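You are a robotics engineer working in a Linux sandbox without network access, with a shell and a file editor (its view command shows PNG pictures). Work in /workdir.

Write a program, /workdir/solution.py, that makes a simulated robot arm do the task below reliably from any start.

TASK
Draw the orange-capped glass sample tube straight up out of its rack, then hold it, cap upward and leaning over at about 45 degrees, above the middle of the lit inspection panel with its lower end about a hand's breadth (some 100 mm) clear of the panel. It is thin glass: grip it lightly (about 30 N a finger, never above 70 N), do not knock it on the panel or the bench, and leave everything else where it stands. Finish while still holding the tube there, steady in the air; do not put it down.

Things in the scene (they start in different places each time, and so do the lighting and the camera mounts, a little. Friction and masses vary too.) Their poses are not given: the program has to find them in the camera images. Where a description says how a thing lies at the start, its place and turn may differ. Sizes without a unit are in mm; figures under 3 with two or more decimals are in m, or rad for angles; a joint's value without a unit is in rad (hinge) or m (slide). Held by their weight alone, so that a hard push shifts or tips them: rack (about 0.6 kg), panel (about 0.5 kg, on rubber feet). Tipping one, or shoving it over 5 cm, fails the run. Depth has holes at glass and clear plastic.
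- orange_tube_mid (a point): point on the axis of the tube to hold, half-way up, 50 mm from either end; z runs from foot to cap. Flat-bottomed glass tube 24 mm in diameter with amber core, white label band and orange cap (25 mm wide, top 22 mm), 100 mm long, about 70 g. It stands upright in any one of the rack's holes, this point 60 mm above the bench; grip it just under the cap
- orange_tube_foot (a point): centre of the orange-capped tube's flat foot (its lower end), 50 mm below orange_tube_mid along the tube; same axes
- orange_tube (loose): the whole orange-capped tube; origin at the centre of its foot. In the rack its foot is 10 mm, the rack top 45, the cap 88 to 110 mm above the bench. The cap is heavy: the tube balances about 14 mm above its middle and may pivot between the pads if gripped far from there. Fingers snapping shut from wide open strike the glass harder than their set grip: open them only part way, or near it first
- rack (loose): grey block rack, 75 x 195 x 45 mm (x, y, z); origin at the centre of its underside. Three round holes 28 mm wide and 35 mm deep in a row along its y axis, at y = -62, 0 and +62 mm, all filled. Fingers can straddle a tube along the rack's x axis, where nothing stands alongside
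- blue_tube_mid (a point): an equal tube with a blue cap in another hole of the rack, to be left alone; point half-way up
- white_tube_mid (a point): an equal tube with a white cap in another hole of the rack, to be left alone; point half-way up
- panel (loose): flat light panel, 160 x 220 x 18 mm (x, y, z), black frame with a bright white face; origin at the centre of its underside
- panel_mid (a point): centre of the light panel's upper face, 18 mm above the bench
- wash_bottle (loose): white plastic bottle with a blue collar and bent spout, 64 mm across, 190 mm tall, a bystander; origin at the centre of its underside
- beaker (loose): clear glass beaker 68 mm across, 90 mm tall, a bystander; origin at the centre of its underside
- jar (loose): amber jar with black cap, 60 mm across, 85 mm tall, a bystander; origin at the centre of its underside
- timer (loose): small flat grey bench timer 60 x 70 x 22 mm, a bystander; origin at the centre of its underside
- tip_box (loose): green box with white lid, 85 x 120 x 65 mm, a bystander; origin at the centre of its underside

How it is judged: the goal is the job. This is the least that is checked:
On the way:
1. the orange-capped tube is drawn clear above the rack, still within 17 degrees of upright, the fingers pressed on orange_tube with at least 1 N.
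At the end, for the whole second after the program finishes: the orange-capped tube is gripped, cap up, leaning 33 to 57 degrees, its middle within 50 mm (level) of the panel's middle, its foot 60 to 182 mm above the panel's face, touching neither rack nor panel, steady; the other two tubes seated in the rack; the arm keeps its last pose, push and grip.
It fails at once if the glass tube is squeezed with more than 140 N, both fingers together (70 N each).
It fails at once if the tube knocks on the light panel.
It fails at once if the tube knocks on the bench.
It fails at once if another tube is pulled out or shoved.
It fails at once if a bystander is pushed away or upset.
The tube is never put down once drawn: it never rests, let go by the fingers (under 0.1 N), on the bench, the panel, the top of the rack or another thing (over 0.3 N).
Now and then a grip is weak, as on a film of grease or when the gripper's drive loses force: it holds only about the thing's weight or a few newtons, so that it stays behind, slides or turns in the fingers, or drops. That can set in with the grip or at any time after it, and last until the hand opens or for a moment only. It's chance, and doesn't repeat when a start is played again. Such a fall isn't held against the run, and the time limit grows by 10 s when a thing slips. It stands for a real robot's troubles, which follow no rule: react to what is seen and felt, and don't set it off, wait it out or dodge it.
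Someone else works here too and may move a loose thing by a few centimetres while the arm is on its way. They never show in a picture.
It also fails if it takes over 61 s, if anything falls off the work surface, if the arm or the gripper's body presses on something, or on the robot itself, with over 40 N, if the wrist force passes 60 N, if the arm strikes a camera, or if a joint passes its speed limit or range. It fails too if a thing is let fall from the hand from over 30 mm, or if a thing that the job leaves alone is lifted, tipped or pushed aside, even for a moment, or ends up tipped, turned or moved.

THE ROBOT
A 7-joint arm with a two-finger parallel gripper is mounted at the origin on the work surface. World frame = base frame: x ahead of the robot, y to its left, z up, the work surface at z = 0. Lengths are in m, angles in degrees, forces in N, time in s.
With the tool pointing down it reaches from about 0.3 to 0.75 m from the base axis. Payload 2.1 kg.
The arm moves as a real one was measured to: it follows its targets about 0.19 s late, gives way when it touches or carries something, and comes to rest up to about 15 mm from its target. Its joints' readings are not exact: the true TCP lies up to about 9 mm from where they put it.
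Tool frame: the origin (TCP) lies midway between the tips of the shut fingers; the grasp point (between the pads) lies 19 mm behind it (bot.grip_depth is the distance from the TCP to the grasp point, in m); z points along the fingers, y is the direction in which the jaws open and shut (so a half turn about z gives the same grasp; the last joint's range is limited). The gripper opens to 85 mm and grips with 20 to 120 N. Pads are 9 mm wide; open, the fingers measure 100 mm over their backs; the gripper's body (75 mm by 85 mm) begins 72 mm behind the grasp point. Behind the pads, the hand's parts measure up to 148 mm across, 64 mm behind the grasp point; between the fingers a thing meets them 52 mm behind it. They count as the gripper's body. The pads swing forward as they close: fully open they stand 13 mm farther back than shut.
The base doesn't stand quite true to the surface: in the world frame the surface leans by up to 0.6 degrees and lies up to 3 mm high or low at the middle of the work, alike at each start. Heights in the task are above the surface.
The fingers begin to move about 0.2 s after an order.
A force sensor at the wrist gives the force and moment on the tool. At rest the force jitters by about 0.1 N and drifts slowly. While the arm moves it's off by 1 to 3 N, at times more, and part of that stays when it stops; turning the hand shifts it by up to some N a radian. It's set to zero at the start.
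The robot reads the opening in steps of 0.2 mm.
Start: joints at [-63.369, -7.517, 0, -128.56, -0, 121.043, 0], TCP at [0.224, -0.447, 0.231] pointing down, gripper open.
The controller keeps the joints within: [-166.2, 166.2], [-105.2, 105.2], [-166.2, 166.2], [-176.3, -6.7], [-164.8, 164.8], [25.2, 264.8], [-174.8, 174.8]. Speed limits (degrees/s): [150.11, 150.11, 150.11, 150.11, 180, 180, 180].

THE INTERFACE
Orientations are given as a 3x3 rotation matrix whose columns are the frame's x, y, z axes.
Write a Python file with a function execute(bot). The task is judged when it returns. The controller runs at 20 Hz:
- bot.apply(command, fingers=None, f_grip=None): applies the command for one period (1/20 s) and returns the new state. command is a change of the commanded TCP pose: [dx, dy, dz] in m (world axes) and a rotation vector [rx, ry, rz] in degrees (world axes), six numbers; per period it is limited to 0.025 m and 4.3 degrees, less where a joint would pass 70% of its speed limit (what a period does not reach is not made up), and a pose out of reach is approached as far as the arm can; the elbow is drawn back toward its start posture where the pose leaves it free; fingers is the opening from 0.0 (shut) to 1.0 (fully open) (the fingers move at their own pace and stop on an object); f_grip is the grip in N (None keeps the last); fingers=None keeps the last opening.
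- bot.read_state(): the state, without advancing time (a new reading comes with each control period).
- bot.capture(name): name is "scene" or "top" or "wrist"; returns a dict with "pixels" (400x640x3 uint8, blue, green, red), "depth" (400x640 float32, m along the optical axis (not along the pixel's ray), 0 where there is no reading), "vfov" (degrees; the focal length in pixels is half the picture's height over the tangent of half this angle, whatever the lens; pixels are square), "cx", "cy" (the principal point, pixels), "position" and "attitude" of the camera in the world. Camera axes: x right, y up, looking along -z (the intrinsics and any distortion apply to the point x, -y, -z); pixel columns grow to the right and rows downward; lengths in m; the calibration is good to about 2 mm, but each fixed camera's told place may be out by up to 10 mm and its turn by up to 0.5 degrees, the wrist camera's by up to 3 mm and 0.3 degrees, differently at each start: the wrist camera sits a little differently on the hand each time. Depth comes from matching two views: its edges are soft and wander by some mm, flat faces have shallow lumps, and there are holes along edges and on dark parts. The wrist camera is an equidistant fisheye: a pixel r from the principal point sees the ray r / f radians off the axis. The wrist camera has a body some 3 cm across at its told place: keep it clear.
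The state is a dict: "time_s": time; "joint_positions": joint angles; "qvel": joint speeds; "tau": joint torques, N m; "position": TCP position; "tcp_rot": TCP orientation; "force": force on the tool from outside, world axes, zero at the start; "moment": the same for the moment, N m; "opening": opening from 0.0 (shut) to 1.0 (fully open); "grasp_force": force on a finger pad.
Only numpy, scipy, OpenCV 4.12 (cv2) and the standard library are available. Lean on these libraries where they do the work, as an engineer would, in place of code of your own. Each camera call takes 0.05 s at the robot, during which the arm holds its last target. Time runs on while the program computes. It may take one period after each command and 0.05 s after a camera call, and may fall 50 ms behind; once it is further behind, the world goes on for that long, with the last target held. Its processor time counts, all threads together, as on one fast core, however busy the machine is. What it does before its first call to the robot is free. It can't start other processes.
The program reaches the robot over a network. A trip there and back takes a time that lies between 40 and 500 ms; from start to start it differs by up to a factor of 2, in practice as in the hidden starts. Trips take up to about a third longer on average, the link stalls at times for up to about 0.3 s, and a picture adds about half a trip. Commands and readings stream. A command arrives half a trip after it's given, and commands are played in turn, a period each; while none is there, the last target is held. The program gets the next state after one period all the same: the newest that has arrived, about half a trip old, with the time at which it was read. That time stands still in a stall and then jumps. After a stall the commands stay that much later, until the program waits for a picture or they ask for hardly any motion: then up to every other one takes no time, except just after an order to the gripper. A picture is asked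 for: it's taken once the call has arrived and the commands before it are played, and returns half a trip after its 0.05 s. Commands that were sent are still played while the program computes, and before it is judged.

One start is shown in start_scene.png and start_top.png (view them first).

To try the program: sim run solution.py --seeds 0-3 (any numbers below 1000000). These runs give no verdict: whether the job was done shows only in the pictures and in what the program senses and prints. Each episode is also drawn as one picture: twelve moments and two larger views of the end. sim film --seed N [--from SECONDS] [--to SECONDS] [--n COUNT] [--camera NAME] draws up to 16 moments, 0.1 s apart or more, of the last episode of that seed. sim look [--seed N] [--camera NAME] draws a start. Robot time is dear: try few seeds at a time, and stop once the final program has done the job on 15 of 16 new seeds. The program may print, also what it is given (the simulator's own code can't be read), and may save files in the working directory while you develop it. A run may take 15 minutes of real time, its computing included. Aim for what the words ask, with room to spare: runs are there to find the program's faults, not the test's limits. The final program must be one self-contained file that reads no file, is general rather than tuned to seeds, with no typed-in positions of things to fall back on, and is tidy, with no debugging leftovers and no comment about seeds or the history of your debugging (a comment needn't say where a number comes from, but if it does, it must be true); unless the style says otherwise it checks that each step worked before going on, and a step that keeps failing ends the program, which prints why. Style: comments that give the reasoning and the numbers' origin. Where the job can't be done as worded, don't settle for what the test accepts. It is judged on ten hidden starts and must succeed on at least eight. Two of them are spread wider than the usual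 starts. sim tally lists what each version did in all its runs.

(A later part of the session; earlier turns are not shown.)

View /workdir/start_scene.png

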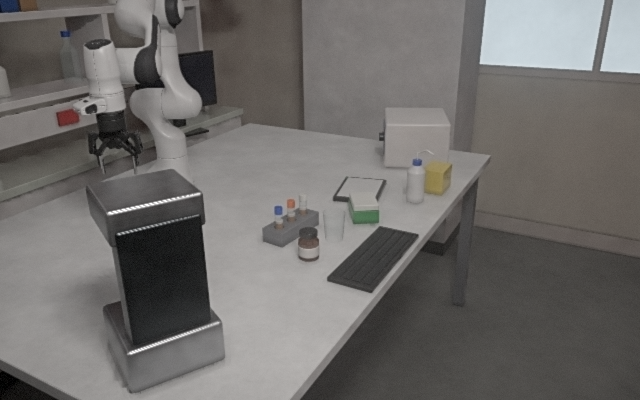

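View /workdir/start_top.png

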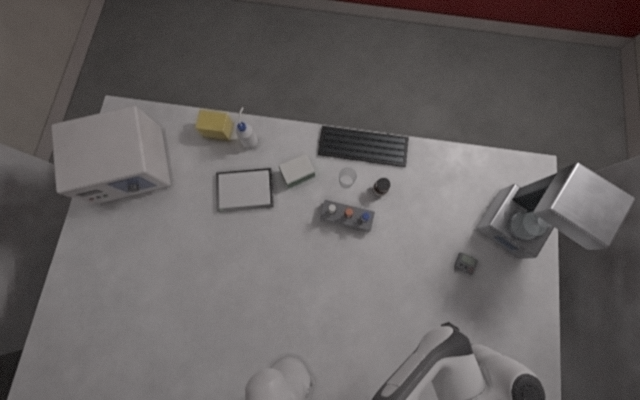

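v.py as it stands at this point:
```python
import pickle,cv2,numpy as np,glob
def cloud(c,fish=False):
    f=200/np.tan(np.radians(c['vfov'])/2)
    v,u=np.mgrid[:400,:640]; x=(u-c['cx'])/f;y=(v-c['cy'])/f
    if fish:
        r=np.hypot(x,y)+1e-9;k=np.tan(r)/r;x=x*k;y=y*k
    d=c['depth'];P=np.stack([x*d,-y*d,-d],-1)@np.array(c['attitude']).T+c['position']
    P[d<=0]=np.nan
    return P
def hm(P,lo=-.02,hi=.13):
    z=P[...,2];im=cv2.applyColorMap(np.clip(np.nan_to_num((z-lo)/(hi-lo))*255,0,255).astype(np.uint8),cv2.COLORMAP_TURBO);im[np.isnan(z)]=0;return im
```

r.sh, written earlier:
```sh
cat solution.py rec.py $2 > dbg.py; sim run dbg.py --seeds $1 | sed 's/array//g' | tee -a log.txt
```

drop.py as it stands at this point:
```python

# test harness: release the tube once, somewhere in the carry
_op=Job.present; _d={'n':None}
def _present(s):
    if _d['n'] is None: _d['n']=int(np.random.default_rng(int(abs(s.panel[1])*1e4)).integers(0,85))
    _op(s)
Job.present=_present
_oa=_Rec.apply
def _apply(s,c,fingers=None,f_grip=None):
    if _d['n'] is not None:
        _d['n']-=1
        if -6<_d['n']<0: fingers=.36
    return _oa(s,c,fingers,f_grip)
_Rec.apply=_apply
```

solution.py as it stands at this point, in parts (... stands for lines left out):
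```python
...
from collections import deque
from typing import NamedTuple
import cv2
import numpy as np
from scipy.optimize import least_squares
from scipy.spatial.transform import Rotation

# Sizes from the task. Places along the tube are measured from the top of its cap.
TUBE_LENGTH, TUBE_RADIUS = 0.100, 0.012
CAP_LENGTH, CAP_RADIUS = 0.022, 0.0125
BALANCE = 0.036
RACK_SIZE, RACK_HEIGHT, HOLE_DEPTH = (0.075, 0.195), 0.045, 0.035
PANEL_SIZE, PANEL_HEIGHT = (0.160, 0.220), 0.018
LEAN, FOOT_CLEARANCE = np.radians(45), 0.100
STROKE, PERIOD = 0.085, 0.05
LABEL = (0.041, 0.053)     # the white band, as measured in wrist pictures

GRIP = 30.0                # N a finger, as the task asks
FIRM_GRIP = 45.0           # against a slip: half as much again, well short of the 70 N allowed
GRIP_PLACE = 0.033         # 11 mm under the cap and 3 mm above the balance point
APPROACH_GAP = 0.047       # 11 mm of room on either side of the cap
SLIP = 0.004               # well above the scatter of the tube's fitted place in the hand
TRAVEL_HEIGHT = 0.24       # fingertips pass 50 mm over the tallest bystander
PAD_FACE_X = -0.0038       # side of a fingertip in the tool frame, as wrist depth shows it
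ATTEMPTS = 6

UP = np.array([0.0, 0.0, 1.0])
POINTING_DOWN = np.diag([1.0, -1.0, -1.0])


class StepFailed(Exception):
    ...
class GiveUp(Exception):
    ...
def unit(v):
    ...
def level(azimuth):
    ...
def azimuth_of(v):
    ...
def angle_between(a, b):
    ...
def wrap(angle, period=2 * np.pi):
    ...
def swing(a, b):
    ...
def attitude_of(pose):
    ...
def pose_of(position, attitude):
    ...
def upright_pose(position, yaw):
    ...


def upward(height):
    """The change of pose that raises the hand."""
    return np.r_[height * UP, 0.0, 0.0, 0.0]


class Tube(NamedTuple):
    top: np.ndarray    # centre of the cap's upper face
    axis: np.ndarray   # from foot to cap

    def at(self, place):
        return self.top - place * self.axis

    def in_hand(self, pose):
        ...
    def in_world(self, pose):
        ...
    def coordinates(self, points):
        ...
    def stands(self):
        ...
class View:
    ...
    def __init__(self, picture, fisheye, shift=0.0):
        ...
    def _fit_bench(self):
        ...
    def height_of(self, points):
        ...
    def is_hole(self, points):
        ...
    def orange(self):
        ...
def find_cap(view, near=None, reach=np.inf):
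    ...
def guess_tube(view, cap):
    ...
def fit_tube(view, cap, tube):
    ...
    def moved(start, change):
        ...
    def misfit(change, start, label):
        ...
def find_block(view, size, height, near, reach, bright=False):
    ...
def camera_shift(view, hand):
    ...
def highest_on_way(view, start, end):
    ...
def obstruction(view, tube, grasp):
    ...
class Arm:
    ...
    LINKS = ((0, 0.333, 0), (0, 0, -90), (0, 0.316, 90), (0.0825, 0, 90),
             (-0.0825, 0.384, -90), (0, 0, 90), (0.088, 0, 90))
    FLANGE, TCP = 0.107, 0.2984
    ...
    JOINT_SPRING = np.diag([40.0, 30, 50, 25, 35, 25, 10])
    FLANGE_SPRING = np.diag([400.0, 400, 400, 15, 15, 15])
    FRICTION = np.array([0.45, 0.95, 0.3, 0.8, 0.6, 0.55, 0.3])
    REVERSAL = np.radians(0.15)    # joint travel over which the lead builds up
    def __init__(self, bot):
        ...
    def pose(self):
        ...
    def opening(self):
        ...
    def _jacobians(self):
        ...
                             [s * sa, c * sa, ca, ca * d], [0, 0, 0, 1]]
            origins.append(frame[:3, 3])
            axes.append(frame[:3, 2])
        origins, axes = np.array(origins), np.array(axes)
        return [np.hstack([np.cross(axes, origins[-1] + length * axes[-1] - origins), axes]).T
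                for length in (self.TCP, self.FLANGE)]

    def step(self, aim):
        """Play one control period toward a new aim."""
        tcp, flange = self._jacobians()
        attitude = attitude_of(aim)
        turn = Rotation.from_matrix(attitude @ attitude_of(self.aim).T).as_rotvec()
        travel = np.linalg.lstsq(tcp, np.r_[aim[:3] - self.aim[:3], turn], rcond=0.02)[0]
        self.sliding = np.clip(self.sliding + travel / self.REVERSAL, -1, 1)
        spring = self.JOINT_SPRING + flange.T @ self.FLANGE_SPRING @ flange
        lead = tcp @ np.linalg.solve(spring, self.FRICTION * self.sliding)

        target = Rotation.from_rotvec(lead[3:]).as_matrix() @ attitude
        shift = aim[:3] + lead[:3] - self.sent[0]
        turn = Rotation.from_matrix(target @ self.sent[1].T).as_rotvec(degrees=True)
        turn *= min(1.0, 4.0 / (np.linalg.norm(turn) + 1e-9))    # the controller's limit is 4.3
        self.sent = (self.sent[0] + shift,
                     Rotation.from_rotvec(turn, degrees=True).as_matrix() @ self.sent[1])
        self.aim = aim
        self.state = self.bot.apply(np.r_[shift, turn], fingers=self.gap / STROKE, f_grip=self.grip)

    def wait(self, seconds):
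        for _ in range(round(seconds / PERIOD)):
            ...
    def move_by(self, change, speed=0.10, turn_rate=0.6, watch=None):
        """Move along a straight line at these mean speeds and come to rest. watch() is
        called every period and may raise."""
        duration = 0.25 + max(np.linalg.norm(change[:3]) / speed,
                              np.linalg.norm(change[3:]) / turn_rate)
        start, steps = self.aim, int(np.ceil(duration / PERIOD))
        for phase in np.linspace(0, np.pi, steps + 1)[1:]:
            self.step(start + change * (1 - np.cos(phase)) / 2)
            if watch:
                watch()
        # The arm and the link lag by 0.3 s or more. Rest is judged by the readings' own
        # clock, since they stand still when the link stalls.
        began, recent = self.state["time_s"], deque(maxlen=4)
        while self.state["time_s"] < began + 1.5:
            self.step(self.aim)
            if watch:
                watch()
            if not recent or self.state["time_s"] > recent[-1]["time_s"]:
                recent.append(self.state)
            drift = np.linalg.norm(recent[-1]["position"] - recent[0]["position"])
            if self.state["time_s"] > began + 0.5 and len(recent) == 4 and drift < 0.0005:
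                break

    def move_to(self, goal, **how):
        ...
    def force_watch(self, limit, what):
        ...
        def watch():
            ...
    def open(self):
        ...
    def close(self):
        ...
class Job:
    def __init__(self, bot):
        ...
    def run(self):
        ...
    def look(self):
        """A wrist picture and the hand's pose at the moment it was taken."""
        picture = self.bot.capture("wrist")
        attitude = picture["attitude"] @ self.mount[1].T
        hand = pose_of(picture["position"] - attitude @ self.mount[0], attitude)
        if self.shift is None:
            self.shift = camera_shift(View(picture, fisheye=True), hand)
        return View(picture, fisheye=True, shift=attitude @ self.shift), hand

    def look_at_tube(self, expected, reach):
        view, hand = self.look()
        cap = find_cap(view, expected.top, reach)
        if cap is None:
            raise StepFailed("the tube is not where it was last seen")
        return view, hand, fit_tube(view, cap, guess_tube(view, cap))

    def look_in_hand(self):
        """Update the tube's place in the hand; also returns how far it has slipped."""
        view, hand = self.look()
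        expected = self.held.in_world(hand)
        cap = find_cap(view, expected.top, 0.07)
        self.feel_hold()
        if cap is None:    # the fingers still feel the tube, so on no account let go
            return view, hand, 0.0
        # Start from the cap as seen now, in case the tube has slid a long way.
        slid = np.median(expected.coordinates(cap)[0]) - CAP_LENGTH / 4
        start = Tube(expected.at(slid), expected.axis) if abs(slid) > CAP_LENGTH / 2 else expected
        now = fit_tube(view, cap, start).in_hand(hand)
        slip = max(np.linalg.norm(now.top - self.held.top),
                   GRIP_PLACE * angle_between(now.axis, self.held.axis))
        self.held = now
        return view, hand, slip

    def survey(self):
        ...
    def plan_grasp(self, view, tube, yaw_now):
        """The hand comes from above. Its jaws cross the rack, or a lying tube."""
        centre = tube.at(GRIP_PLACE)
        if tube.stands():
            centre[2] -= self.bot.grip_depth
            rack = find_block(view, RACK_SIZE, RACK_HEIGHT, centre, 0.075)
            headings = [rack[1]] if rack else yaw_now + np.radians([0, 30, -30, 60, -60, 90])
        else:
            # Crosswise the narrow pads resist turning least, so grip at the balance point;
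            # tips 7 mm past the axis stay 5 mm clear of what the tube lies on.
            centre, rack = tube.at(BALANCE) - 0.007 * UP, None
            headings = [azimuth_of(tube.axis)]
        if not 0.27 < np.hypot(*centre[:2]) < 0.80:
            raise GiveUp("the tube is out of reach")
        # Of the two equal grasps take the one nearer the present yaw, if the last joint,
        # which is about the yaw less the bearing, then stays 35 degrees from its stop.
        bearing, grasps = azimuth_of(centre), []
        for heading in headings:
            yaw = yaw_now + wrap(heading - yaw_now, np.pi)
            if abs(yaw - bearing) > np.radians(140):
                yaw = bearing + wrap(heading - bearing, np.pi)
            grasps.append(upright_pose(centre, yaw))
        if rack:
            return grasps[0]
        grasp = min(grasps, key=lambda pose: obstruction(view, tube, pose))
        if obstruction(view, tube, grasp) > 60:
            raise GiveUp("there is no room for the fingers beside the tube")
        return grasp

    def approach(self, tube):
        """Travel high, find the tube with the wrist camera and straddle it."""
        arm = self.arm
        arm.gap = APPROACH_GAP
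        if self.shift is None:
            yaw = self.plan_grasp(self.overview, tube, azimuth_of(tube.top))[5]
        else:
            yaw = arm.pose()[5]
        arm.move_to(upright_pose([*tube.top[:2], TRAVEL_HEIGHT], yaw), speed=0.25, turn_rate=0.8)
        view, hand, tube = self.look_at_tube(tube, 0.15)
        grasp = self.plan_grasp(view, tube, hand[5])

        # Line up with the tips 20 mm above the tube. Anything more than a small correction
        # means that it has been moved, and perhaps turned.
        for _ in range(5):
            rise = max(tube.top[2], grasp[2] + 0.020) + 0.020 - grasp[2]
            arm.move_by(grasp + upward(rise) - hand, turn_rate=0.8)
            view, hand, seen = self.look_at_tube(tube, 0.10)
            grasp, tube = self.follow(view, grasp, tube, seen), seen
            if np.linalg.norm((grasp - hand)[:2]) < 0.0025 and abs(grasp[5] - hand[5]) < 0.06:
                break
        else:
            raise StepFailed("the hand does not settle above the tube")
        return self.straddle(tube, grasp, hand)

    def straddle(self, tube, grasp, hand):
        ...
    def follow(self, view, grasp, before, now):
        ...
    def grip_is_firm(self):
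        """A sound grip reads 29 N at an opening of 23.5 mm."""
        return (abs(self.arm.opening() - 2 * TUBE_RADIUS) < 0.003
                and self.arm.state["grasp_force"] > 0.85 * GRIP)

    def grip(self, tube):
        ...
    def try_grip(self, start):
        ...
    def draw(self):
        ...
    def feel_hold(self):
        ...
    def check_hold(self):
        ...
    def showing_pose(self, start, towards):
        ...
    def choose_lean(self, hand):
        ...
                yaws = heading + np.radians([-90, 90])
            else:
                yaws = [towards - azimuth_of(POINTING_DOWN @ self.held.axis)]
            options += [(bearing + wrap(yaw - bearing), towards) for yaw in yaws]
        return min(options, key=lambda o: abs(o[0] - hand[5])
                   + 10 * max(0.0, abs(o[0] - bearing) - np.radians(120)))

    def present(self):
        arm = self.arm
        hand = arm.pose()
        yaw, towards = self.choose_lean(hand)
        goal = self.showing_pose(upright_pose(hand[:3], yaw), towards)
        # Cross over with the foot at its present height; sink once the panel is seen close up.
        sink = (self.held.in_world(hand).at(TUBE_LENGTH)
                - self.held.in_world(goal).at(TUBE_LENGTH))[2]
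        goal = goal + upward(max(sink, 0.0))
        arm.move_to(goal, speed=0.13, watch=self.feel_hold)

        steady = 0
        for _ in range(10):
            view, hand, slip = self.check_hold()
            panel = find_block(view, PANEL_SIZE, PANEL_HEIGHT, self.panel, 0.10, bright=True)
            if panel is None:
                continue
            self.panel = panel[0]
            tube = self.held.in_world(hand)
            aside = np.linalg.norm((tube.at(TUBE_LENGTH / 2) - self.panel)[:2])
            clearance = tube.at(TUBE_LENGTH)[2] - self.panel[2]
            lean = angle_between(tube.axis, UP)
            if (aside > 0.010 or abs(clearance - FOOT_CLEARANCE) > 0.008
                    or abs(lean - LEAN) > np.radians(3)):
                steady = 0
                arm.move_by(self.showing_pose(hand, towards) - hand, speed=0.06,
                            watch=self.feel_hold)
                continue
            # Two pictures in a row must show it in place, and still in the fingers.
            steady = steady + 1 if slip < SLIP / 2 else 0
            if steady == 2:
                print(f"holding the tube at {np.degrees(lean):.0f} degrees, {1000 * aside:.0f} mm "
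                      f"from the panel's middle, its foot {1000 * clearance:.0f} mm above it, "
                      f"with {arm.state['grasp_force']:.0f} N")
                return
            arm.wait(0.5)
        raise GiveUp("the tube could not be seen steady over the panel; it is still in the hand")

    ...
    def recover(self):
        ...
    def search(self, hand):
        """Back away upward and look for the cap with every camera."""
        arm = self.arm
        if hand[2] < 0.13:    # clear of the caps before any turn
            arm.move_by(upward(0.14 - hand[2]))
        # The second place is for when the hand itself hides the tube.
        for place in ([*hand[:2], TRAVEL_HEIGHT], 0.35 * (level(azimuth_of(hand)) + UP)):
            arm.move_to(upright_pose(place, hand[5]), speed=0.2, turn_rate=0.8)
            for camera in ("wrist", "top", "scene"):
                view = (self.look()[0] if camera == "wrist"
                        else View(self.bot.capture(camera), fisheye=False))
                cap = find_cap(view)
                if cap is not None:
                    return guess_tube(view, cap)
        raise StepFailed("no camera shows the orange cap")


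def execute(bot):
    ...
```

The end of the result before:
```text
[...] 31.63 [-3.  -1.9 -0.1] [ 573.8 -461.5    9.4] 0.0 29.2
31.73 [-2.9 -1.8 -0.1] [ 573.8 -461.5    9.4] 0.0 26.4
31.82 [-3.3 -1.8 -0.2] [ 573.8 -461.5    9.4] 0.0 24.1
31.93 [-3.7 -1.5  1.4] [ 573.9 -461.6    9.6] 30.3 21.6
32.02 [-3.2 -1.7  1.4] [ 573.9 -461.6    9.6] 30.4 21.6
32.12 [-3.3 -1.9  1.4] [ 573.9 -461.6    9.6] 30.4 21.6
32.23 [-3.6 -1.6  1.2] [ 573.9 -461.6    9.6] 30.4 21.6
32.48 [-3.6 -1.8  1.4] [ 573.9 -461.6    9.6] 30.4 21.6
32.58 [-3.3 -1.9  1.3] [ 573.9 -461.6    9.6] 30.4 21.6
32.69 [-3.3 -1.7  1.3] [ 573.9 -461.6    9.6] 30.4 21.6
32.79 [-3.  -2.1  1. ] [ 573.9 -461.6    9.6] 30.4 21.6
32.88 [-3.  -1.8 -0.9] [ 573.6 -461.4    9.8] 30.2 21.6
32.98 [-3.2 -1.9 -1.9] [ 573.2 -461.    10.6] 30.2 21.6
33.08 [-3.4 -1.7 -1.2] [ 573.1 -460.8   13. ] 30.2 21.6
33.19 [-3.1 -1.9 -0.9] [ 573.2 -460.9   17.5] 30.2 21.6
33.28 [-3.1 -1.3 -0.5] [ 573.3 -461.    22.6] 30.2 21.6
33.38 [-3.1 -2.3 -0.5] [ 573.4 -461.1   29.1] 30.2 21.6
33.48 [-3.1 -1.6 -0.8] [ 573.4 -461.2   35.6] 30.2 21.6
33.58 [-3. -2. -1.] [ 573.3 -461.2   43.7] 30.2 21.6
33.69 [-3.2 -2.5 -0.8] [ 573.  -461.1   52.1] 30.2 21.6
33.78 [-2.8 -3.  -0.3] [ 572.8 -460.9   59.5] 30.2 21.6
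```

```bash
cd /workdir; python3 - <<'E'
from v import *
np.set_printoptions(precision=1,suppress=True,linewidth=160)
L,p=pickle.load(open('d/345222.pk','rb'))
for l in L[::2]:
    s=l[2]
    if 19<s['time_s']<21.8:print('%.2f'%s['time_s'],l[1],'%.1f %.1f'%(s['grasp_force'],s['opening']*85))
a=np.hstack([cv2.resize(c['pixels'][170:340,220:380],None,fx=2,fy=2) for n,c,s in p[-5:-1]])
L,p=pickle.load(open('d/e27ca6.pk','rb'))
F=np.array([l[2]['force'] for l in L]);t=np.array([l[2]['time_s'] for l in L]);d=np.linalg.norm(F[3:]-F[:-3],axis=1)
for i in np.argsort(-d)[:6]:print(t[i],d[i],L[i][2]['position']*1000,L[i][2]['joint_positions'])
w=[c['pixels'] for n,c,s in p if s['time_s']>19 and n=='wrist']
cv2.imwrite('m.png',np.vstack([a,np.hstack([w[0],w[4]]),np.hstack([w[7],w[8]])]))
E
```

View /workdir/m.png

```text
19.05 0.0 29.4 23.5
19.16 0.0 29.4 23.5
19.23 0.0 29.4 23.5
19.36 0.0 29.4 23.5
19.46 0.0 29.4 23.5
19.55 0.0 29.4 23.5
19.66 0.0 29.4 23.5
19.76 0.0 29.4 23.5
19.84 0.0 29.4 23.5
19.94 0.0 29.4 23.5
20.04 0.0 29.4 23.5
20.17 0.0 29.4 23.5
20.26 0.0 29.4 23.5
20.36 0.0 29.4 23.5
20.45 0.0 29.4 23.5
20.56 0.36 29.4 23.5
20.64 0.36 29.4 23.5
20.73 0.0 29.4 23.5
21.18 0.0 27.2 26.0
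21.27 0.0 44.3 24.8
21.36 0.0 42.9 24.8
21.46 0.0 42.9 24.8
21.56 0.0 42.9 24.8
21.64 0.0 43.0 24.8
21.77 0.0 43.0 24.8
19.675 12.55838752299811 [ 577.  -449.8  156.4] [-38.7  50.2   1.4 -53.   -1.1  94.8  44.6]
19.7167 8.807462541442082 [ 587.  -458.1  169.1] [-38.7  51.    1.4 -50.1  -1.1  94.7  44.6]
19.6333 8.601027410311605 [ 567.3 -441.9  150.2] [-38.7  48.9   1.5 -56.   -1.   94.8  44.6]
19.425 7.746759127886534 [ 550.1 -435.   197.7] [-39.4  37.4   1.5 -69.   -0.6  99.6  44.2]
19.475 7.641447831467468 [ 551.1 -433.   181. ] [-39.2  40.6   1.5 -65.9  -0.7  97.7  44.3]
19.525 6.312298664107145 [ 552.6 -432.   165.1] [-39.   43.6   1.5 -62.9  -0.8  96.   44.5]
```

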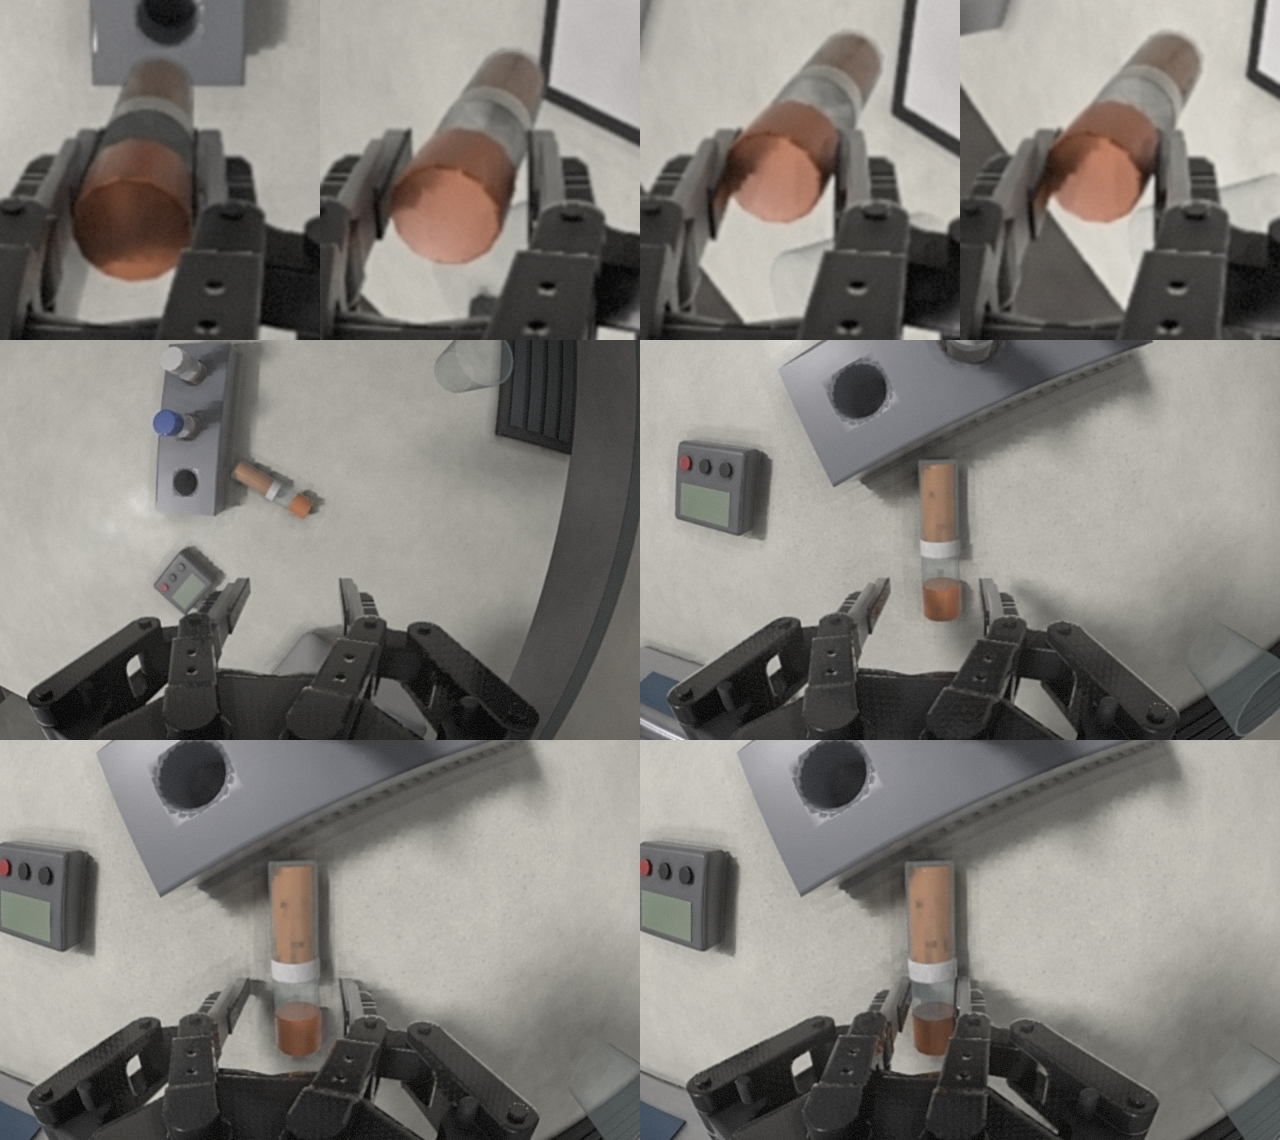

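```bash
cd /workdir; python3 - <<'E'
from v import *
np.set_printoptions(precision=1,suppress=True,linewidth=180)
L,p=pickle.load(open('d/e27ca6.pk','rb'))
cmd=np.cumsum([l[0] for l in L],0)[:,:3]+L[0][2]['position']
for l,c in zip(L,cmd):
    s=l[2]
    if 18.3<s['time_s']<20.6:print('%.2f'%s['time_s'],c*1000,l[0][3:],s['position']*1000,s['joint_positions'],s['force'])
# pick-up and panel places so far
import re
t=open('log.txt').read()
E
grep -A1 shift log.txt | grep look_at | cut -c1-60
```

```text
18.32 [ 461.7 -414.4  247.4] [0. 0. 0.] [ 466.2 -414.7  244.3] [ -43.4   12.8    1.6 -101.2    0.4  114.2   40.5] [ 1.7  0.1 -0. ]
18.52 [ 465.2 -416.9  244.6] [0.1 0.1 0. ] [ 466.2 -414.6  244.3] [ -43.3   12.8    1.5 -101.2    0.4  114.2   40.5] [ 1.8 -0.1 -0.3]
18.58 [ 469.6 -419.1  243.1] [0.  0.1 0. ] [ 466.2 -414.6  244.3] [ -43.3   12.8    1.5 -101.2    0.4  114.2   40.5] [ 1.9  0.1 -0.1]
18.62 [ 475.1 -421.3  243. ] [-0.  0.  0.] [ 466.3 -414.6  244.3] [ -43.3   12.8    1.5 -101.2    0.4  114.2   40.5] [2.  0.2 0.1]
18.67 [ 482.3 -424.4  242.8] [-0.  0.  0.] [ 466.3 -414.6  244.2] [ -43.3   12.8    1.5 -101.2    0.4  114.2   40.5] [1.9 0.1 0.2]
18.73 [ 491.2 -428.2  242.5] [-0.  0.  0.] [ 466.5 -414.5  243.8] [ -43.3   12.8    1.5 -101.2    0.4  114.2   40.5] [ 1.2  0.3 -0.2]
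18.78 [ 501.5 -432.6  242.2] [-0.  0.  0.] [ 467.6 -414.7  243.3] [ -43.2   13.     1.5 -101.     0.4  114.2   40.6] [ 1.1  0.5 -0.2]
18.82 [ 512.8 -437.5  241.8] [-0.   0.1  0. ] [ 469.4 -415.3  243. ] [ -43.2   13.3    1.5 -100.6    0.4  114.2   40.7] [ 0.8  0.3 -0.1]
18.87 [ 525.  -442.7  241.5] [-0.   0.1 -0. ] [ 472.2 -416.2  242.9] [ -43.    13.8    1.5 -100.     0.4  114.    40.8] [ 0.4  0.1 -0. ]
18.93 [ 537.5 -448.1  241.1] [-0.   0.1 -0. ] [ 478.  -418.2  243.2] [-42.8  14.8   1.5 -98.5   0.3 113.6  41. ] [ 1.2  0.3 -0.6]
18.98 [ 550.  -453.4  240.7] [-0.   0.1 -0. ] [ 484.7 -420.6  243.7] [-42.5  16.    1.5 -96.8   0.3 113.   41.3] [ 1.   0.9 -0.5]
19.02 [ 562.1 -458.6  240.4] [-0.  0. -0.] [ 493.  -423.7  244.3] [-42.2  17.5   1.5 -94.6   0.2 112.3  41.6] [ 1.  -0.4  0.2]
19.07 [ 573.5 -463.5  240. ] [-0.  0. -0.] [ 502.4 -427.1  244.9] [-41.9  19.2   1.5 -91.9   0.1 111.5  42. ] [0.8 1.2 0.5]
19.13 [ 583.8 -467.9  239.7] [-0.  0. -0.] [ 514.3 -431.6  245.4] [-41.5  21.5   1.5 -88.4  -0.  110.2  42.4] [ 0.7 -0.4  0.3]
19.18 [ 592.6 -471.7  239.5] [-0.  0. -0.] [ 524.5 -435.1  244.8] [-41.1  23.8   1.5 -85.   -0.1 108.9  42.7] [ 1.9 -0.8  0.9]
19.23 [ 599.8 -474.8  239.2] [-0.  0. -0.] [ 531.8 -436.9  242.3] [-40.8  25.9   1.5 -82.1  -0.2 107.4  43. ] [ 3.1 -0.8  0.8]
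19.27 [ 605.1 -477.   239.1] [-0.  0. -0.] [ 538.8 -437.8  236. ] [-40.4  28.5   1.5 -78.6  -0.3 105.6  43.4] [ 2.9 -0.2  2.1]
19.32 [ 608.3 -478.4  239. ] [-0.  0.  0.] [ 544.2 -437.7  226.1] [-40.   31.4   1.5 -75.3  -0.4 103.6  43.7] [ 3.  -1.7  3.1]
19.38 [ 609.3 -478.8  238.9] [-0. -0.  0.] [ 548.4 -436.4  210.7] [-39.7  34.9   1.5 -71.6  -0.5 101.3  44. ] [0.2 0.1 3.3]
19.43 [ 609.3 -478.7  238.9] [-0. -0.  0.] [ 550.1 -435.   197.7] [-39.4  37.4   1.5 -69.   -0.6  99.6  44.2] [2.2 0.5 3.5]
19.48 [ 609.2 -478.7  238.9] [-0. -0.  0.] [ 551.1 -433.   181. ] [-39.2  40.6   1.5 -65.9  -0.7  97.7  44.3] [1.6 1.3 0.5]
19.52 [ 609.1 -478.6  238.8] [-0. -0.  0.] [ 552.6 -432.   165.1] [-39.   43.6   1.5 -62.9  -0.8  96.   44.5] [ 2.8  0.7 -1.2]
19.57 [ 609.1 -478.5  238.8] [-0. -0.  0.] [ 557.  -434.3  153.5] [-38.9  46.4   1.5 -59.8  -0.9  95.1  44.6] [ 3.4 -0.2 -4.1]
19.63 [ 609.  -478.4  238.8] [-0. -0.  0.] [ 567.3 -441.9  150.2] [-38.7  48.9   1.5 -56.   -1.   94.8  44.6] [ 2.9 -0.9 -6.7]
19.68 [ 608.9 -478.3  238.7] [-0. -0. -0.] [ 577.  -449.8  156.4] [-38.7  50.2   1.4 -53.   -1.1  94.8  44.6] [ 2.9 -0.2 -7.4]
19.72 [ 608.8 -478.2  238.7] [ 0. -0. -0.] [ 587.  -458.1  169.1] [-38.7  51.    1.4 -50.1  -1.1  94.7  44.6] [ 3.7  0.  -4. ]
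19.77 [ 608.8 -478.1  238.7] [ 0. -0. -0.] [ 596.9 -466.9  192.3] [-38.7  51.2   1.4 -46.7  -1.1  94.1  44.6] [ 3.9 -3.1  1.6]
19.82 [ 608.7 -477.9  238.7] [ 0. -0. -0.] [ 601.7 -471.4  211.7] [-38.7  51.    1.3 -44.4  -1.1  93.3  44.6] [ 1.8 -0.9  5. ]
19.88 [ 608.6 -477.8  238.7] [ 0. -0. -0.] [ 604.4 -473.9  227.1] [-38.6  50.8   1.3 -42.8  -1.1  92.6  44.6] [2.4 0.3 4.7]
19.93 [ 608.6 -477.7  238.7] [ 0. -0. -0.] [ 605.9 -475.3  238.9] [-38.7  50.5   1.3 -41.8  -1.1  92.   44.6] [2.5 0.9 3.3]
19.98 [ 608.5 -477.7  238.6] [ 0. -0. -0.] [ 606.6 -475.9  243.4] [-38.7  50.4   1.3 -41.4  -1.1  91.9  44.6] [ 2.3 -0.   1.7]
20.03 [ 608.5 -477.7  238.6] [ 0. -0. -0.] [ 607.1 -476.3  245.2] [-38.6  50.4   1.3 -41.2  -1.1  91.8  44.6] [2.1 0.2 1.2]
20.07 [ 608.5 -477.7  238.6] [ 0. -0. -0.] [ 607.  -476.3  244.7] [-38.6  50.4   1.3 -41.2  -1.1  91.8  44.6] [ 1.6 -0.1  0.5]
20.12 [ 608.5 -477.7  238.6] [-0.  0.  0.] [ 606.9 -476.2  243.6] [-38.6  50.5   1.3 -41.2  -1.1  91.8  44.7] [ 1.7 -0.  -0.3]
20.35 [ 608.6 -478.   238.3] [-0.  -0.1  0.4] [ 606.3 -475.9  237.8] [-38.6  50.9   1.3 -41.2  -1.1  91.8  44.7] [ 2.1 -0.   0. ]
20.39 [ 608.8 -479.2  237.4] [-0.1 -0.2  1.2] [ 606.2 -475.9  237.5] [-38.6  50.9   1.2 -41.2  -1.1  91.8  44.7] [ 1.9  0.1 -0.4]
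20.45 [ 609.9 -480.3  236. ] [-0.2 -0.3  0.4] [ 606.2 -475.9  237.4] [-38.6  50.9   1.2 -41.2  -1.1  91.8  44.7] [1.7 0.2 0.1]
20.50 [ 611.4 -481.7  233.9] [-0.2 -0.4  0.5] [ 606.2 -475.9  237.4] [-38.6  50.9   1.2 -41.2  -1.1  91.8  44.7] [ 2.   0.2 -0.2]
20.54 [ 611.3 -482.   231.5] [-0.  -0.1  0.7] [ 606.2 -475.9  237.4] [-38.6  50.9   1.2 -41.2  -1.1  91.8  44.7] [ 1.8  0.2 -0. ]
    4.5 look_at_tube (([440.7, 263.7, 116.1]), ([ -3. ,   0.
    3.1 look_at_tube (([ 593.8, -368.4,  114.1]), ([ 25.8,  
    4.6 look_at_tube (([499.5, 282.4, 114.1]), ([ -3.2,   0.
    2.6 look_at_tube (([ 466.3, -300. ,  115.7]), ([  5.8,  
    5.3 look_at_tube (([620.7, 102. , 111.7]), ([  4.5,  10.
    3.5 look_at_tube (([ 580. , -210.5,  112.7]), ([  8.6,  
    4.8 look_at_tube (([468.9, 259.2, 116.4]), ([  0.9,   7.
    3.4 look_at_tube (([ 498.4, -147. ,  115.9]), ([ 13.9,  
    5.1 look_at_tube (([501.8, 222.6, 116.1]), ([  1.4,   8.
    3.2 look_at_tube (([ 563. , -225.8,  113.8]), ([ 11.8,  
    4.7 look_at_tube (([596.7,  79.6, 112.9]), ([ -2.5,   9.
    5.0 look_at_tube (([438.2, 393. , 114.5]), ([ 10.5,  18.
    3.0 look_at_tube (([ 518.8, -244.5,  115.9]), ([ 14.7,  
    3.4 look_at_tube (([ 583. , -119.6,  115. ]), ([ 13.8,  
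    4.4 look_at_tube (([639.4, -74.5, 113.6]), ([ 10.7,  -6.
    5.2 look_at_tube (([610.3, 233.8, 116.3]), ([  0.2,   7.
    2.5 look_at_tube (([ 465.7, -454.1,  114.7]), ([  0.2,  
    5.4 look_at_tube (([599.8, 166.3, 114.4]), ([  0.2,   0.
    3.1 look_at_tube (([ 512.6, -164.5,  113.4]), ([  0.2,  
    4.5 look_at_tube (([514.7, 137.1, 116.5]), ([ -1.2,   0.
```

```bash
cd /workdir; python3 - <<'E'
s=open('solution.py').read()
def rep(a,b):
    global s
    assert s.count(a)==1,a
    s=s.replace(a,b)
rep('BALANCE = 0.036\n','BALANCE = 0.036            # 14 mm under the cap: gripped here, the tube does not pivot\n')
rep('GRIP_PLACE = 0.033         # 11 mm under the cap and 3 mm above the balance point\n','')
s=s.replace('GRIP_PLACE','BALANCE')
rep('PAD_FACE_X = -0.0038       # side of a fingertip in the tool frame, as wrist depth shows it','PAD_FACE_X = -0.0045       # the side of a 9 mm wide fingertip that faces the wrist camera')
rep('''            # Crosswise the narrow pads resist turning least, so grip at the balance point;
            # tips 7 mm past the axis stay 5 mm clear of what the tube lies on.
            centre, rack = tube.at(BALANCE) - 0.007 * UP, None
''','''            # Tips 7 mm past the axis stay 5 mm clear of what the tube lies on.
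            centre, rack = centre - 0.007 * UP, None
''')
rep('''class Tube(NamedTuple):''','''def viewpoint(place, yaw):
    """A pose high above a place, but no more than 0.68 m out, where the elbow is still bent."""
    out = min(np.hypot(*place[:2]), 0.68)
    return upright_pose(out * level(azimuth_of(place)) + TRAVEL_HEIGHT * UP, yaw)


class Tube(NamedTuple):''')
rep('upright_pose([*tube.top[:2], TRAVEL_HEIGHT], yaw), speed','viewpoint(tube.top, yaw), speed')
rep('''        for place in ([*hand[:2], TRAVEL_HEIGHT], 0.35 * (level(azimuth_of(hand)) + UP)):
            arm.move_to(upright_pose(place, hand[5]), speed=0.2, turn_rate=0.8)
            for camera in ("wrist", "top", "scene"):
                view = (self.look()[0] if camera == "wrist"
                        else View(self.bot.capture(camera), fisheye=False))
                cap = find_cap(view)
''','''        for place in (hand[:2], 0.35 * level(azimuth_of(hand))):
            arm.move_to(viewpoint(place, hand[5]), speed=0.2, turn_rate=0.8)
            for view in self.all_views(self.look()[0]):
                cap = find_cap(view)
''')
rep('''    def look_at_tube(''','''    def all_views(self, wrist_view):
        """The wrist's view, then the less exact fixed cameras', each taken only if needed."""
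        yield wrist_view
        for camera in ("top", "scene"):
            yield View(self.bot.capture(camera), fisheye=False)

    def look_at_tube(''')
rep('''            panel = find_block(view, PANEL_SIZE, PANEL_HEIGHT, self.panel, 0.10, bright=True)
            if panel is None:
                continue
            self.panel = panel[0]
''','''            self.update_panel(view)
''')
rep('''    def present(self):''','''    def update_panel(self, wrist_view):
        """The panel may have been moved since the survey, and the hand may hide it."""
        for view in self.all_views(wrist_view):
            panel = find_block(view, PANEL_SIZE, PANEL_HEIGHT, self.panel, 0.10, bright=True)
            if panel is not None:
                self.panel = panel[0] + (PANEL_HEIGHT - wrist_view.height_of(panel[0])) * UP
                return
        raise GiveUp("no camera shows the panel; the tube is still in the hand")

    def present(self):''')
rep('''        picture = self.bot.capture("wrist")
        attitude''','''        picture = self.bot.capture("wrist")
        self.arm.state = self.bot.read_state()
        attitude''')
rep('''    def step(self, aim):''','''    def _elbow_angle(self, pose):
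        """Roughly, from the triangle of upper arm (0.327), forearm (0.393) and wrist."""
        wrist = pose[:3] - self.TCP * attitude_of(pose)[:, 2] - 0.088 * level(azimuth_of(pose))
        span = np.linalg.norm(wrist - 0.333 * UP)
        return np.arccos(np.clip((0.327 ** 2 + 0.393 ** 2 - span ** 2) / (2 * 0.327 * 0.393), -1, 1))

    def step(self, aim):''')
rep('''f_grip=self.grip)
''','''f_grip=self.grip)
        if np.linalg.norm(self.state["force"]) > 30.0:    # half of what the wrist may bear
            raise GiveUp("the hand has run into something")
''')
rep('''        duration = 0.25 + max(np.linalg.norm(change[:3]) / speed,
                              np.linalg.norm(change[3:]) / turn_rate)
''','''        # Far out the elbow must swing fast, and past about 1 rad/s it lags and the hand dips.
        elbow = abs(self._elbow_angle(self.aim + change) - self._elbow_angle(self.aim))
        duration = 0.25 + max(np.linalg.norm(change[:3]) / speed,
                              np.linalg.norm(change[3:]) / turn_rate, elbow / 0.4)
''')
rep('[:2]) < 0.0025 and','[:2]) < 0.004 and')
rep('''        """A sound grip reads 29 N at an opening of 23.5 mm."""
        return (abs(self.arm.opening() - 2 * TUBE_RADIUS) < 0.003''','''        """A sound grip reads about 29 N at an opening of 21.5 to 23.5 mm."""
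        return (abs(self.arm.opening() - 0.023) < 0.004''')
rep('steady + 1 if slip < SLIP / 2 else 0','steady + 1 if slip < SLIP / 3 else 0')
rep('< 0.80:','< 0.79:')
open('solution.py','w').write(s)
E
sed -i 's/if -6<_d/if -9<_d/; s/integers(0,85)/integers(15,85)/' drop.py
sh r.sh 24-29 drop.py >o.txt; grep -v -e look_in -e drawn o.txt
```

```text
seed 24: ran (41.48 s, 0.54 s of it while the program computed)
  peaks (forces smoothed over 0.04 s; joint_speed as a share of its limit): {'wrist_N': 2.88, 'joint_speed': 0.49}; upsets: ['panel was moved 35 mm at 17.6 s']
  printed:
    shift [ 2.6 -1.1  0. ]
    3.1 look_at_tube (([ 483.5, -191.4,  113.1]), ([  0.7,  -1.2, 100. ]), ([ 27.2,  -7.9, 123.3]))
    5.3 look_at_tube (([ 481.6, -191.3,  112.6]), ([ -0.4,  -1.3, 100. ]), ([-5.7, -1.6, 18.4]))
    6.3 look_at_tube (([ 481.5, -191.4,  112.6]), ([ -1.1,  -1.1, 100. ]), ([-0.9,  0.7, 21.8]))
    9.1 look_at_tube (([ 481.5, -190.8,  112.5]), ([  0.3,  -0.6, 100. ]), ([ -0.2,  -0.7, -55. ]))
    attempt 1 at 17.5 s: the tube slipped out of the fingers
    22.5 look_at_tube (([551.1, -22.5,  14.4]), ([99.8,  5.9, -0.6]), ([ -2.1,  11.1, 220.9]))
    25.4 look_at_tube (([550.2, -20.4,  14.8]), ([99.8,  6.9, -0.1]), ([37.4, -1.1, 33.1]))
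    27.3 look_at_tube (([549.8, -20.2,  14.8]), ([99.7,  7.2, -0.2]), ([37.9, -1.2, -6.7]))
    28.3 look_at_tube (([550. , -20.3,  14.8]), ([99.8,  6.7,  0.2]), ([33.1, -1.6, -6. ]))
    29.5 look_at_tube (([549.9, -20.3,  14.7]), ([99.8,  6.6, -0.2]), ([35.6,  0.6, -7.2]))
    holding the tube at 45 degrees, 2 mm from the panel's middle, its foot 102 mm above it, with 30 N
    40.0 present (([  26.6,  -13. ,   20. , -153.7,  -62.5,  136.8,  123.3]), ([390. , 230. ,  21.3]), ([400. , 270. ,  17.6]))
    rec ca0f51
seed 25: ran (44.5 s, 0.54 s of it while the program computed)
  peaks (forces smoothed over 0.04 s; joint_speed as a share of its limit): {'wrist_N': 2.06, 'joint_speed': 0.4}
  printed:
    shift [-0.9 -0.7  0. ]
    4.8 look_at_tube (([512.6,  55. , 115.3]), ([  0. ,   1.4, 100. ]), ([ -4.1,  17.3, 121.4]))
    6.9 look_at_tube (([511.2,  55.1, 114.5]), ([ -0.4,   1.8, 100. ]), ([ 2.8, -0.6, 19.1]))
    9.6 look_at_tube (([510.3,  55.3, 114.3]), ([ -0.7,   1.4, 100. ]), ([ -0.4,  -0.6, -52.9]))
    attempt 1 at 19.4 s: the tube slipped out of the fingers
    24.7 look_at_tube (([ 596.3, -445.1,   17.3]), ([-23.5,  97.2,  -0.1]), ([ 44. ,  47.3, 222.8]))
    28.2 look_at_tube (([ 593.6, -442.1,   16.1]), ([-24.7,  96.9,  -1.4]), ([-37.1,   4.8,  34.2]))
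    29.3 look_at_tube (([ 593.3, -442. ,   16. ]), ([-25.5,  96.7,  -1.4]), ([-38.8,  -0.8,  32. ]))
    31.1 look_at_tube (([ 593.7, -441.7,   15.9]), ([-25. ,  96.8,  -1.5]), ([-31.8,   1.1,  -4.8]))
    32.3 look_at_tube (([ 593.7, -441.6,   15.8]), ([-24.8,  96.9,  -1.7]), ([-39.1,  -3.9,  -5.5]))
    33.4 look_at_tube (([ 593.5, -441.8,   15.8]), ([-25.2,  96.8,  -1.3]), ([-35.8,   0.6,  -6.4]))
    holding the tube at 46 degrees, 2 mm from the panel's middle, its foot 98 mm above it, with 31 N
    42.8 present (([ -49.8,   16.9,   13.6, -119. ,   59.3,  132.9,   65.4]), ([ 580. , -265. ,   20.3]), ([ 580. , -265. ,    9.1]))
    rec 03cae9
seed 26: ran (25.98 s, 0.62 s of it while the program computed)
  peaks (forces smoothed over 0.04 s; joint_speed as a share of its limit): {'wrist_N': 2.13, 'joint_speed': 0.31}
  printed:
    shift [-2.2  0.6  0. ]
    5.2 look_at_tube (([575.1, 112.3, 114.5]), ([ -1.8,   1. , 100. ]), ([ -9.7,  17.4, 122.1]))
    7.4 look_at_tube (([573.7, 111.7, 114.3]), ([ -0.7,   0.7, 100. ]), ([ 1.6, -0.9, 18.3]))
    9.9 look_at_tube (([573.2, 111.9, 114.4]), ([ -0.6,   1.3, 100. ]), ([  1.5,  -0.4, -53. ]))
    the tube slipped 26 mm in the fingers
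    holding the tube at 46 degrees, 2 mm from the panel's middle, its foot 101 mm above it, with 12 N
    24.5 present (([   5.1,   13.6,  -10.6, -121.2,  -60.4,  130.6,   27.4]), ([ 595. , -225. ,   22.1]), ([ 575. , -210. ,   17.1]))
    rec 0557dc
seed 27: ran (24.24 s, 0.32 s of it while the program computed)
  peaks (forces smoothed over 0.04 s; joint_speed as a share of its limit): {'wrist_N': 2.78, 'joint_speed': 0.39}; upsets: ['panel was moved 32 mm at 16.6 s']
  printed:
    shift [0.7 2.9 0. ]
    3.1 look_at_tube (([ 488.4, -210.1,  113.1]), ([ -1.3,  -1.3, 100. ]), ([  8.8,   3.2, 123.5]))
    5.3 look_at_tube (([ 486.8, -209.6,  112.8]), ([ -1.8,  -1.5, 100. ]), ([-2.1,  0.6, 18.7]))
    7.8 look_at_tube (([ 486.3, -209.1,  112.5]), ([ -1.5,  -0.7, 100. ]), ([  0.5,   0.5, -53.1]))
    attempt 1 at 17.6 s: the tube slipped out of the fingers
    22.8 look_at_tube (([708.4, 188.3,  15.6]), ([ 97.7, -21.3,  -0.5]), ([ 45.4, -27.8, 224.8]))
    stopped: there is no room for the fingers beside the tube
    rec 2e90f5
seed 28: ran (48.52 s, 0.56 s of it while the program computed)
  peaks (forces smoothed over 0.04 s; joint_speed as a share of its limit): {'wrist_N': 2.83, 'joint_speed': 0.32}
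  printed:
    shift [ 2.1 -0.2  0. ]
    5.2 look_at_tube (([473.2, 367.5, 114.5]), ([  1.4,   1.3, 100. ]), ([ -1.1,  17.8, 121.7]))
    7.3 look_at_tube (([472.3, 367.1, 113.9]), ([  0.7,   2. , 100. ]), ([ 2.5, -1.4, 19.4]))
    9.9 look_at_tube (([471.9, 366.9, 113.9]), ([  0.8,   0.8, 100. ]), ([  0.9,   0.1, -53. ]))
    attempt 1 at 11.4 s: poor grip: 3 N at 24 mm
    13.7 look_at_tube (([473.9, 366.6, 113.9]), ([  0.3,   1. , 100. ]), ([ -1.2,   2.1, -53.7]))
    14.7 look_at_tube (([473.8, 366.8, 113.9]), ([  0. ,   1.2, 100. ]), ([  0. ,   0.8, -54.7]))
    attempt 2 at 22.7 s: the tube slipped out of the fingers
    27.9 look_at_tube (([599.6, 241. ,  16.2]), ([ 85.9, -51.2,  -0.1]), ([  0.2,   1.2, 223. ]))
    30.9 look_at_tube (([598.8, 242.4,  16. ]), ([ 85.7, -51.5,  -0.3]), ([36.5, -1.2, 32.3]))
    32.8 look_at_tube (([598.7, 242.4,  15.6]), ([ 85.9, -51.2,  -0.6]), ([39.3,  0.3, -6.5]))
    33.9 look_at_tube (([598.7, 242.3,  15.7]), ([ 85.8, -51.4,  -0.3]), ([32.9,  0.9, -5.8]))
    35.0 look_at_tube (([598.7, 242.2,  15.6]), ([ 85.7, -51.5,  -0.3]), ([35.5,  0.9, -7.3]))
    holding the tube at 45 degrees, 1 mm from the panel's middle, its foot 99 mm above it, with 30 N
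    47.0 present (([  -2.9,    6.5,   -9.5, -132.3,  -64.7,  133.7,  121. ]), ([ 515. , -245. ,   21.3]), ([ 505. , -220. ,   25.2]))
    rec 70a02e
seed 29: ran (45.85 s, 0.5 s of it while the program computed)
  peaks (forces smoothed over 0.04 s; joint_speed as a share of its limit): {'wrist_N': 2.18, 'joint_speed': 0.4}
  printed:
    shift [-1.2  1.6  0. ]
    4.7 look_at_tube (([504.4, 264.7, 116.9]), ([ -0.8,   0.1, 100. ]), ([ -2.1,  12.9, 119.7]))
    6.8 look_at_tube (([503.8, 264.5, 116.3]), ([  0.3,   1.1, 100. ]), ([ 1.8, -1. , 19. ]))
    9.5 look_at_tube (([503.1, 264.6, 116. ]), ([  0.7,   0.7, 100. ]), ([  1.7,  -1. , -52.8]))
    10.6 look_at_tube (([502.7, 264.8, 116.1]), ([ -0.6,   1.6, 100. ]), ([  0.2,   0.3, -53.9]))
    attempt 1 at 18.4 s: the tube slipped out of the fingers
    24.0 look_at_tube (([685.9, 175.3,  18.6]), ([99.6,  8.5, -0. ]), ([ 19.2,  20.1, 218.3]))
    26.9 look_at_tube (([683.6, 176.1,  18.4]), ([99.6,  8.7,  0.5]), ([35.2, -0.9, 32.3]))
    28.7 look_at_tube (([682.9, 176.7,  18.1]), ([99.6,  9.2,  0.1]), ([36.9,  2.2, -6.8]))
    29.8 look_at_tube (([682.7, 176.9,  18. ]), ([99.5,  9.7, -0.3]), ([36. , -2.1, -6.6]))
    30.8 look_at_tube (([683. , 176.7,  18. ]), ([99.6,  8.9,  0.1]), ([35.6, -0.9, -6. ]))
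    holding the tube at 44 degrees, 6 mm from the panel's middle, its foot 101 mm above it, with 30 N
    44.4 present (([ -31.9,   13.4,    2.9, -122.3,   62.6,  130.8, -117.7]), ([ 600. , -170. ,   21.6]), ([ 590. , -170. ,   11.4]))
    rec 5537b3
6 run
```

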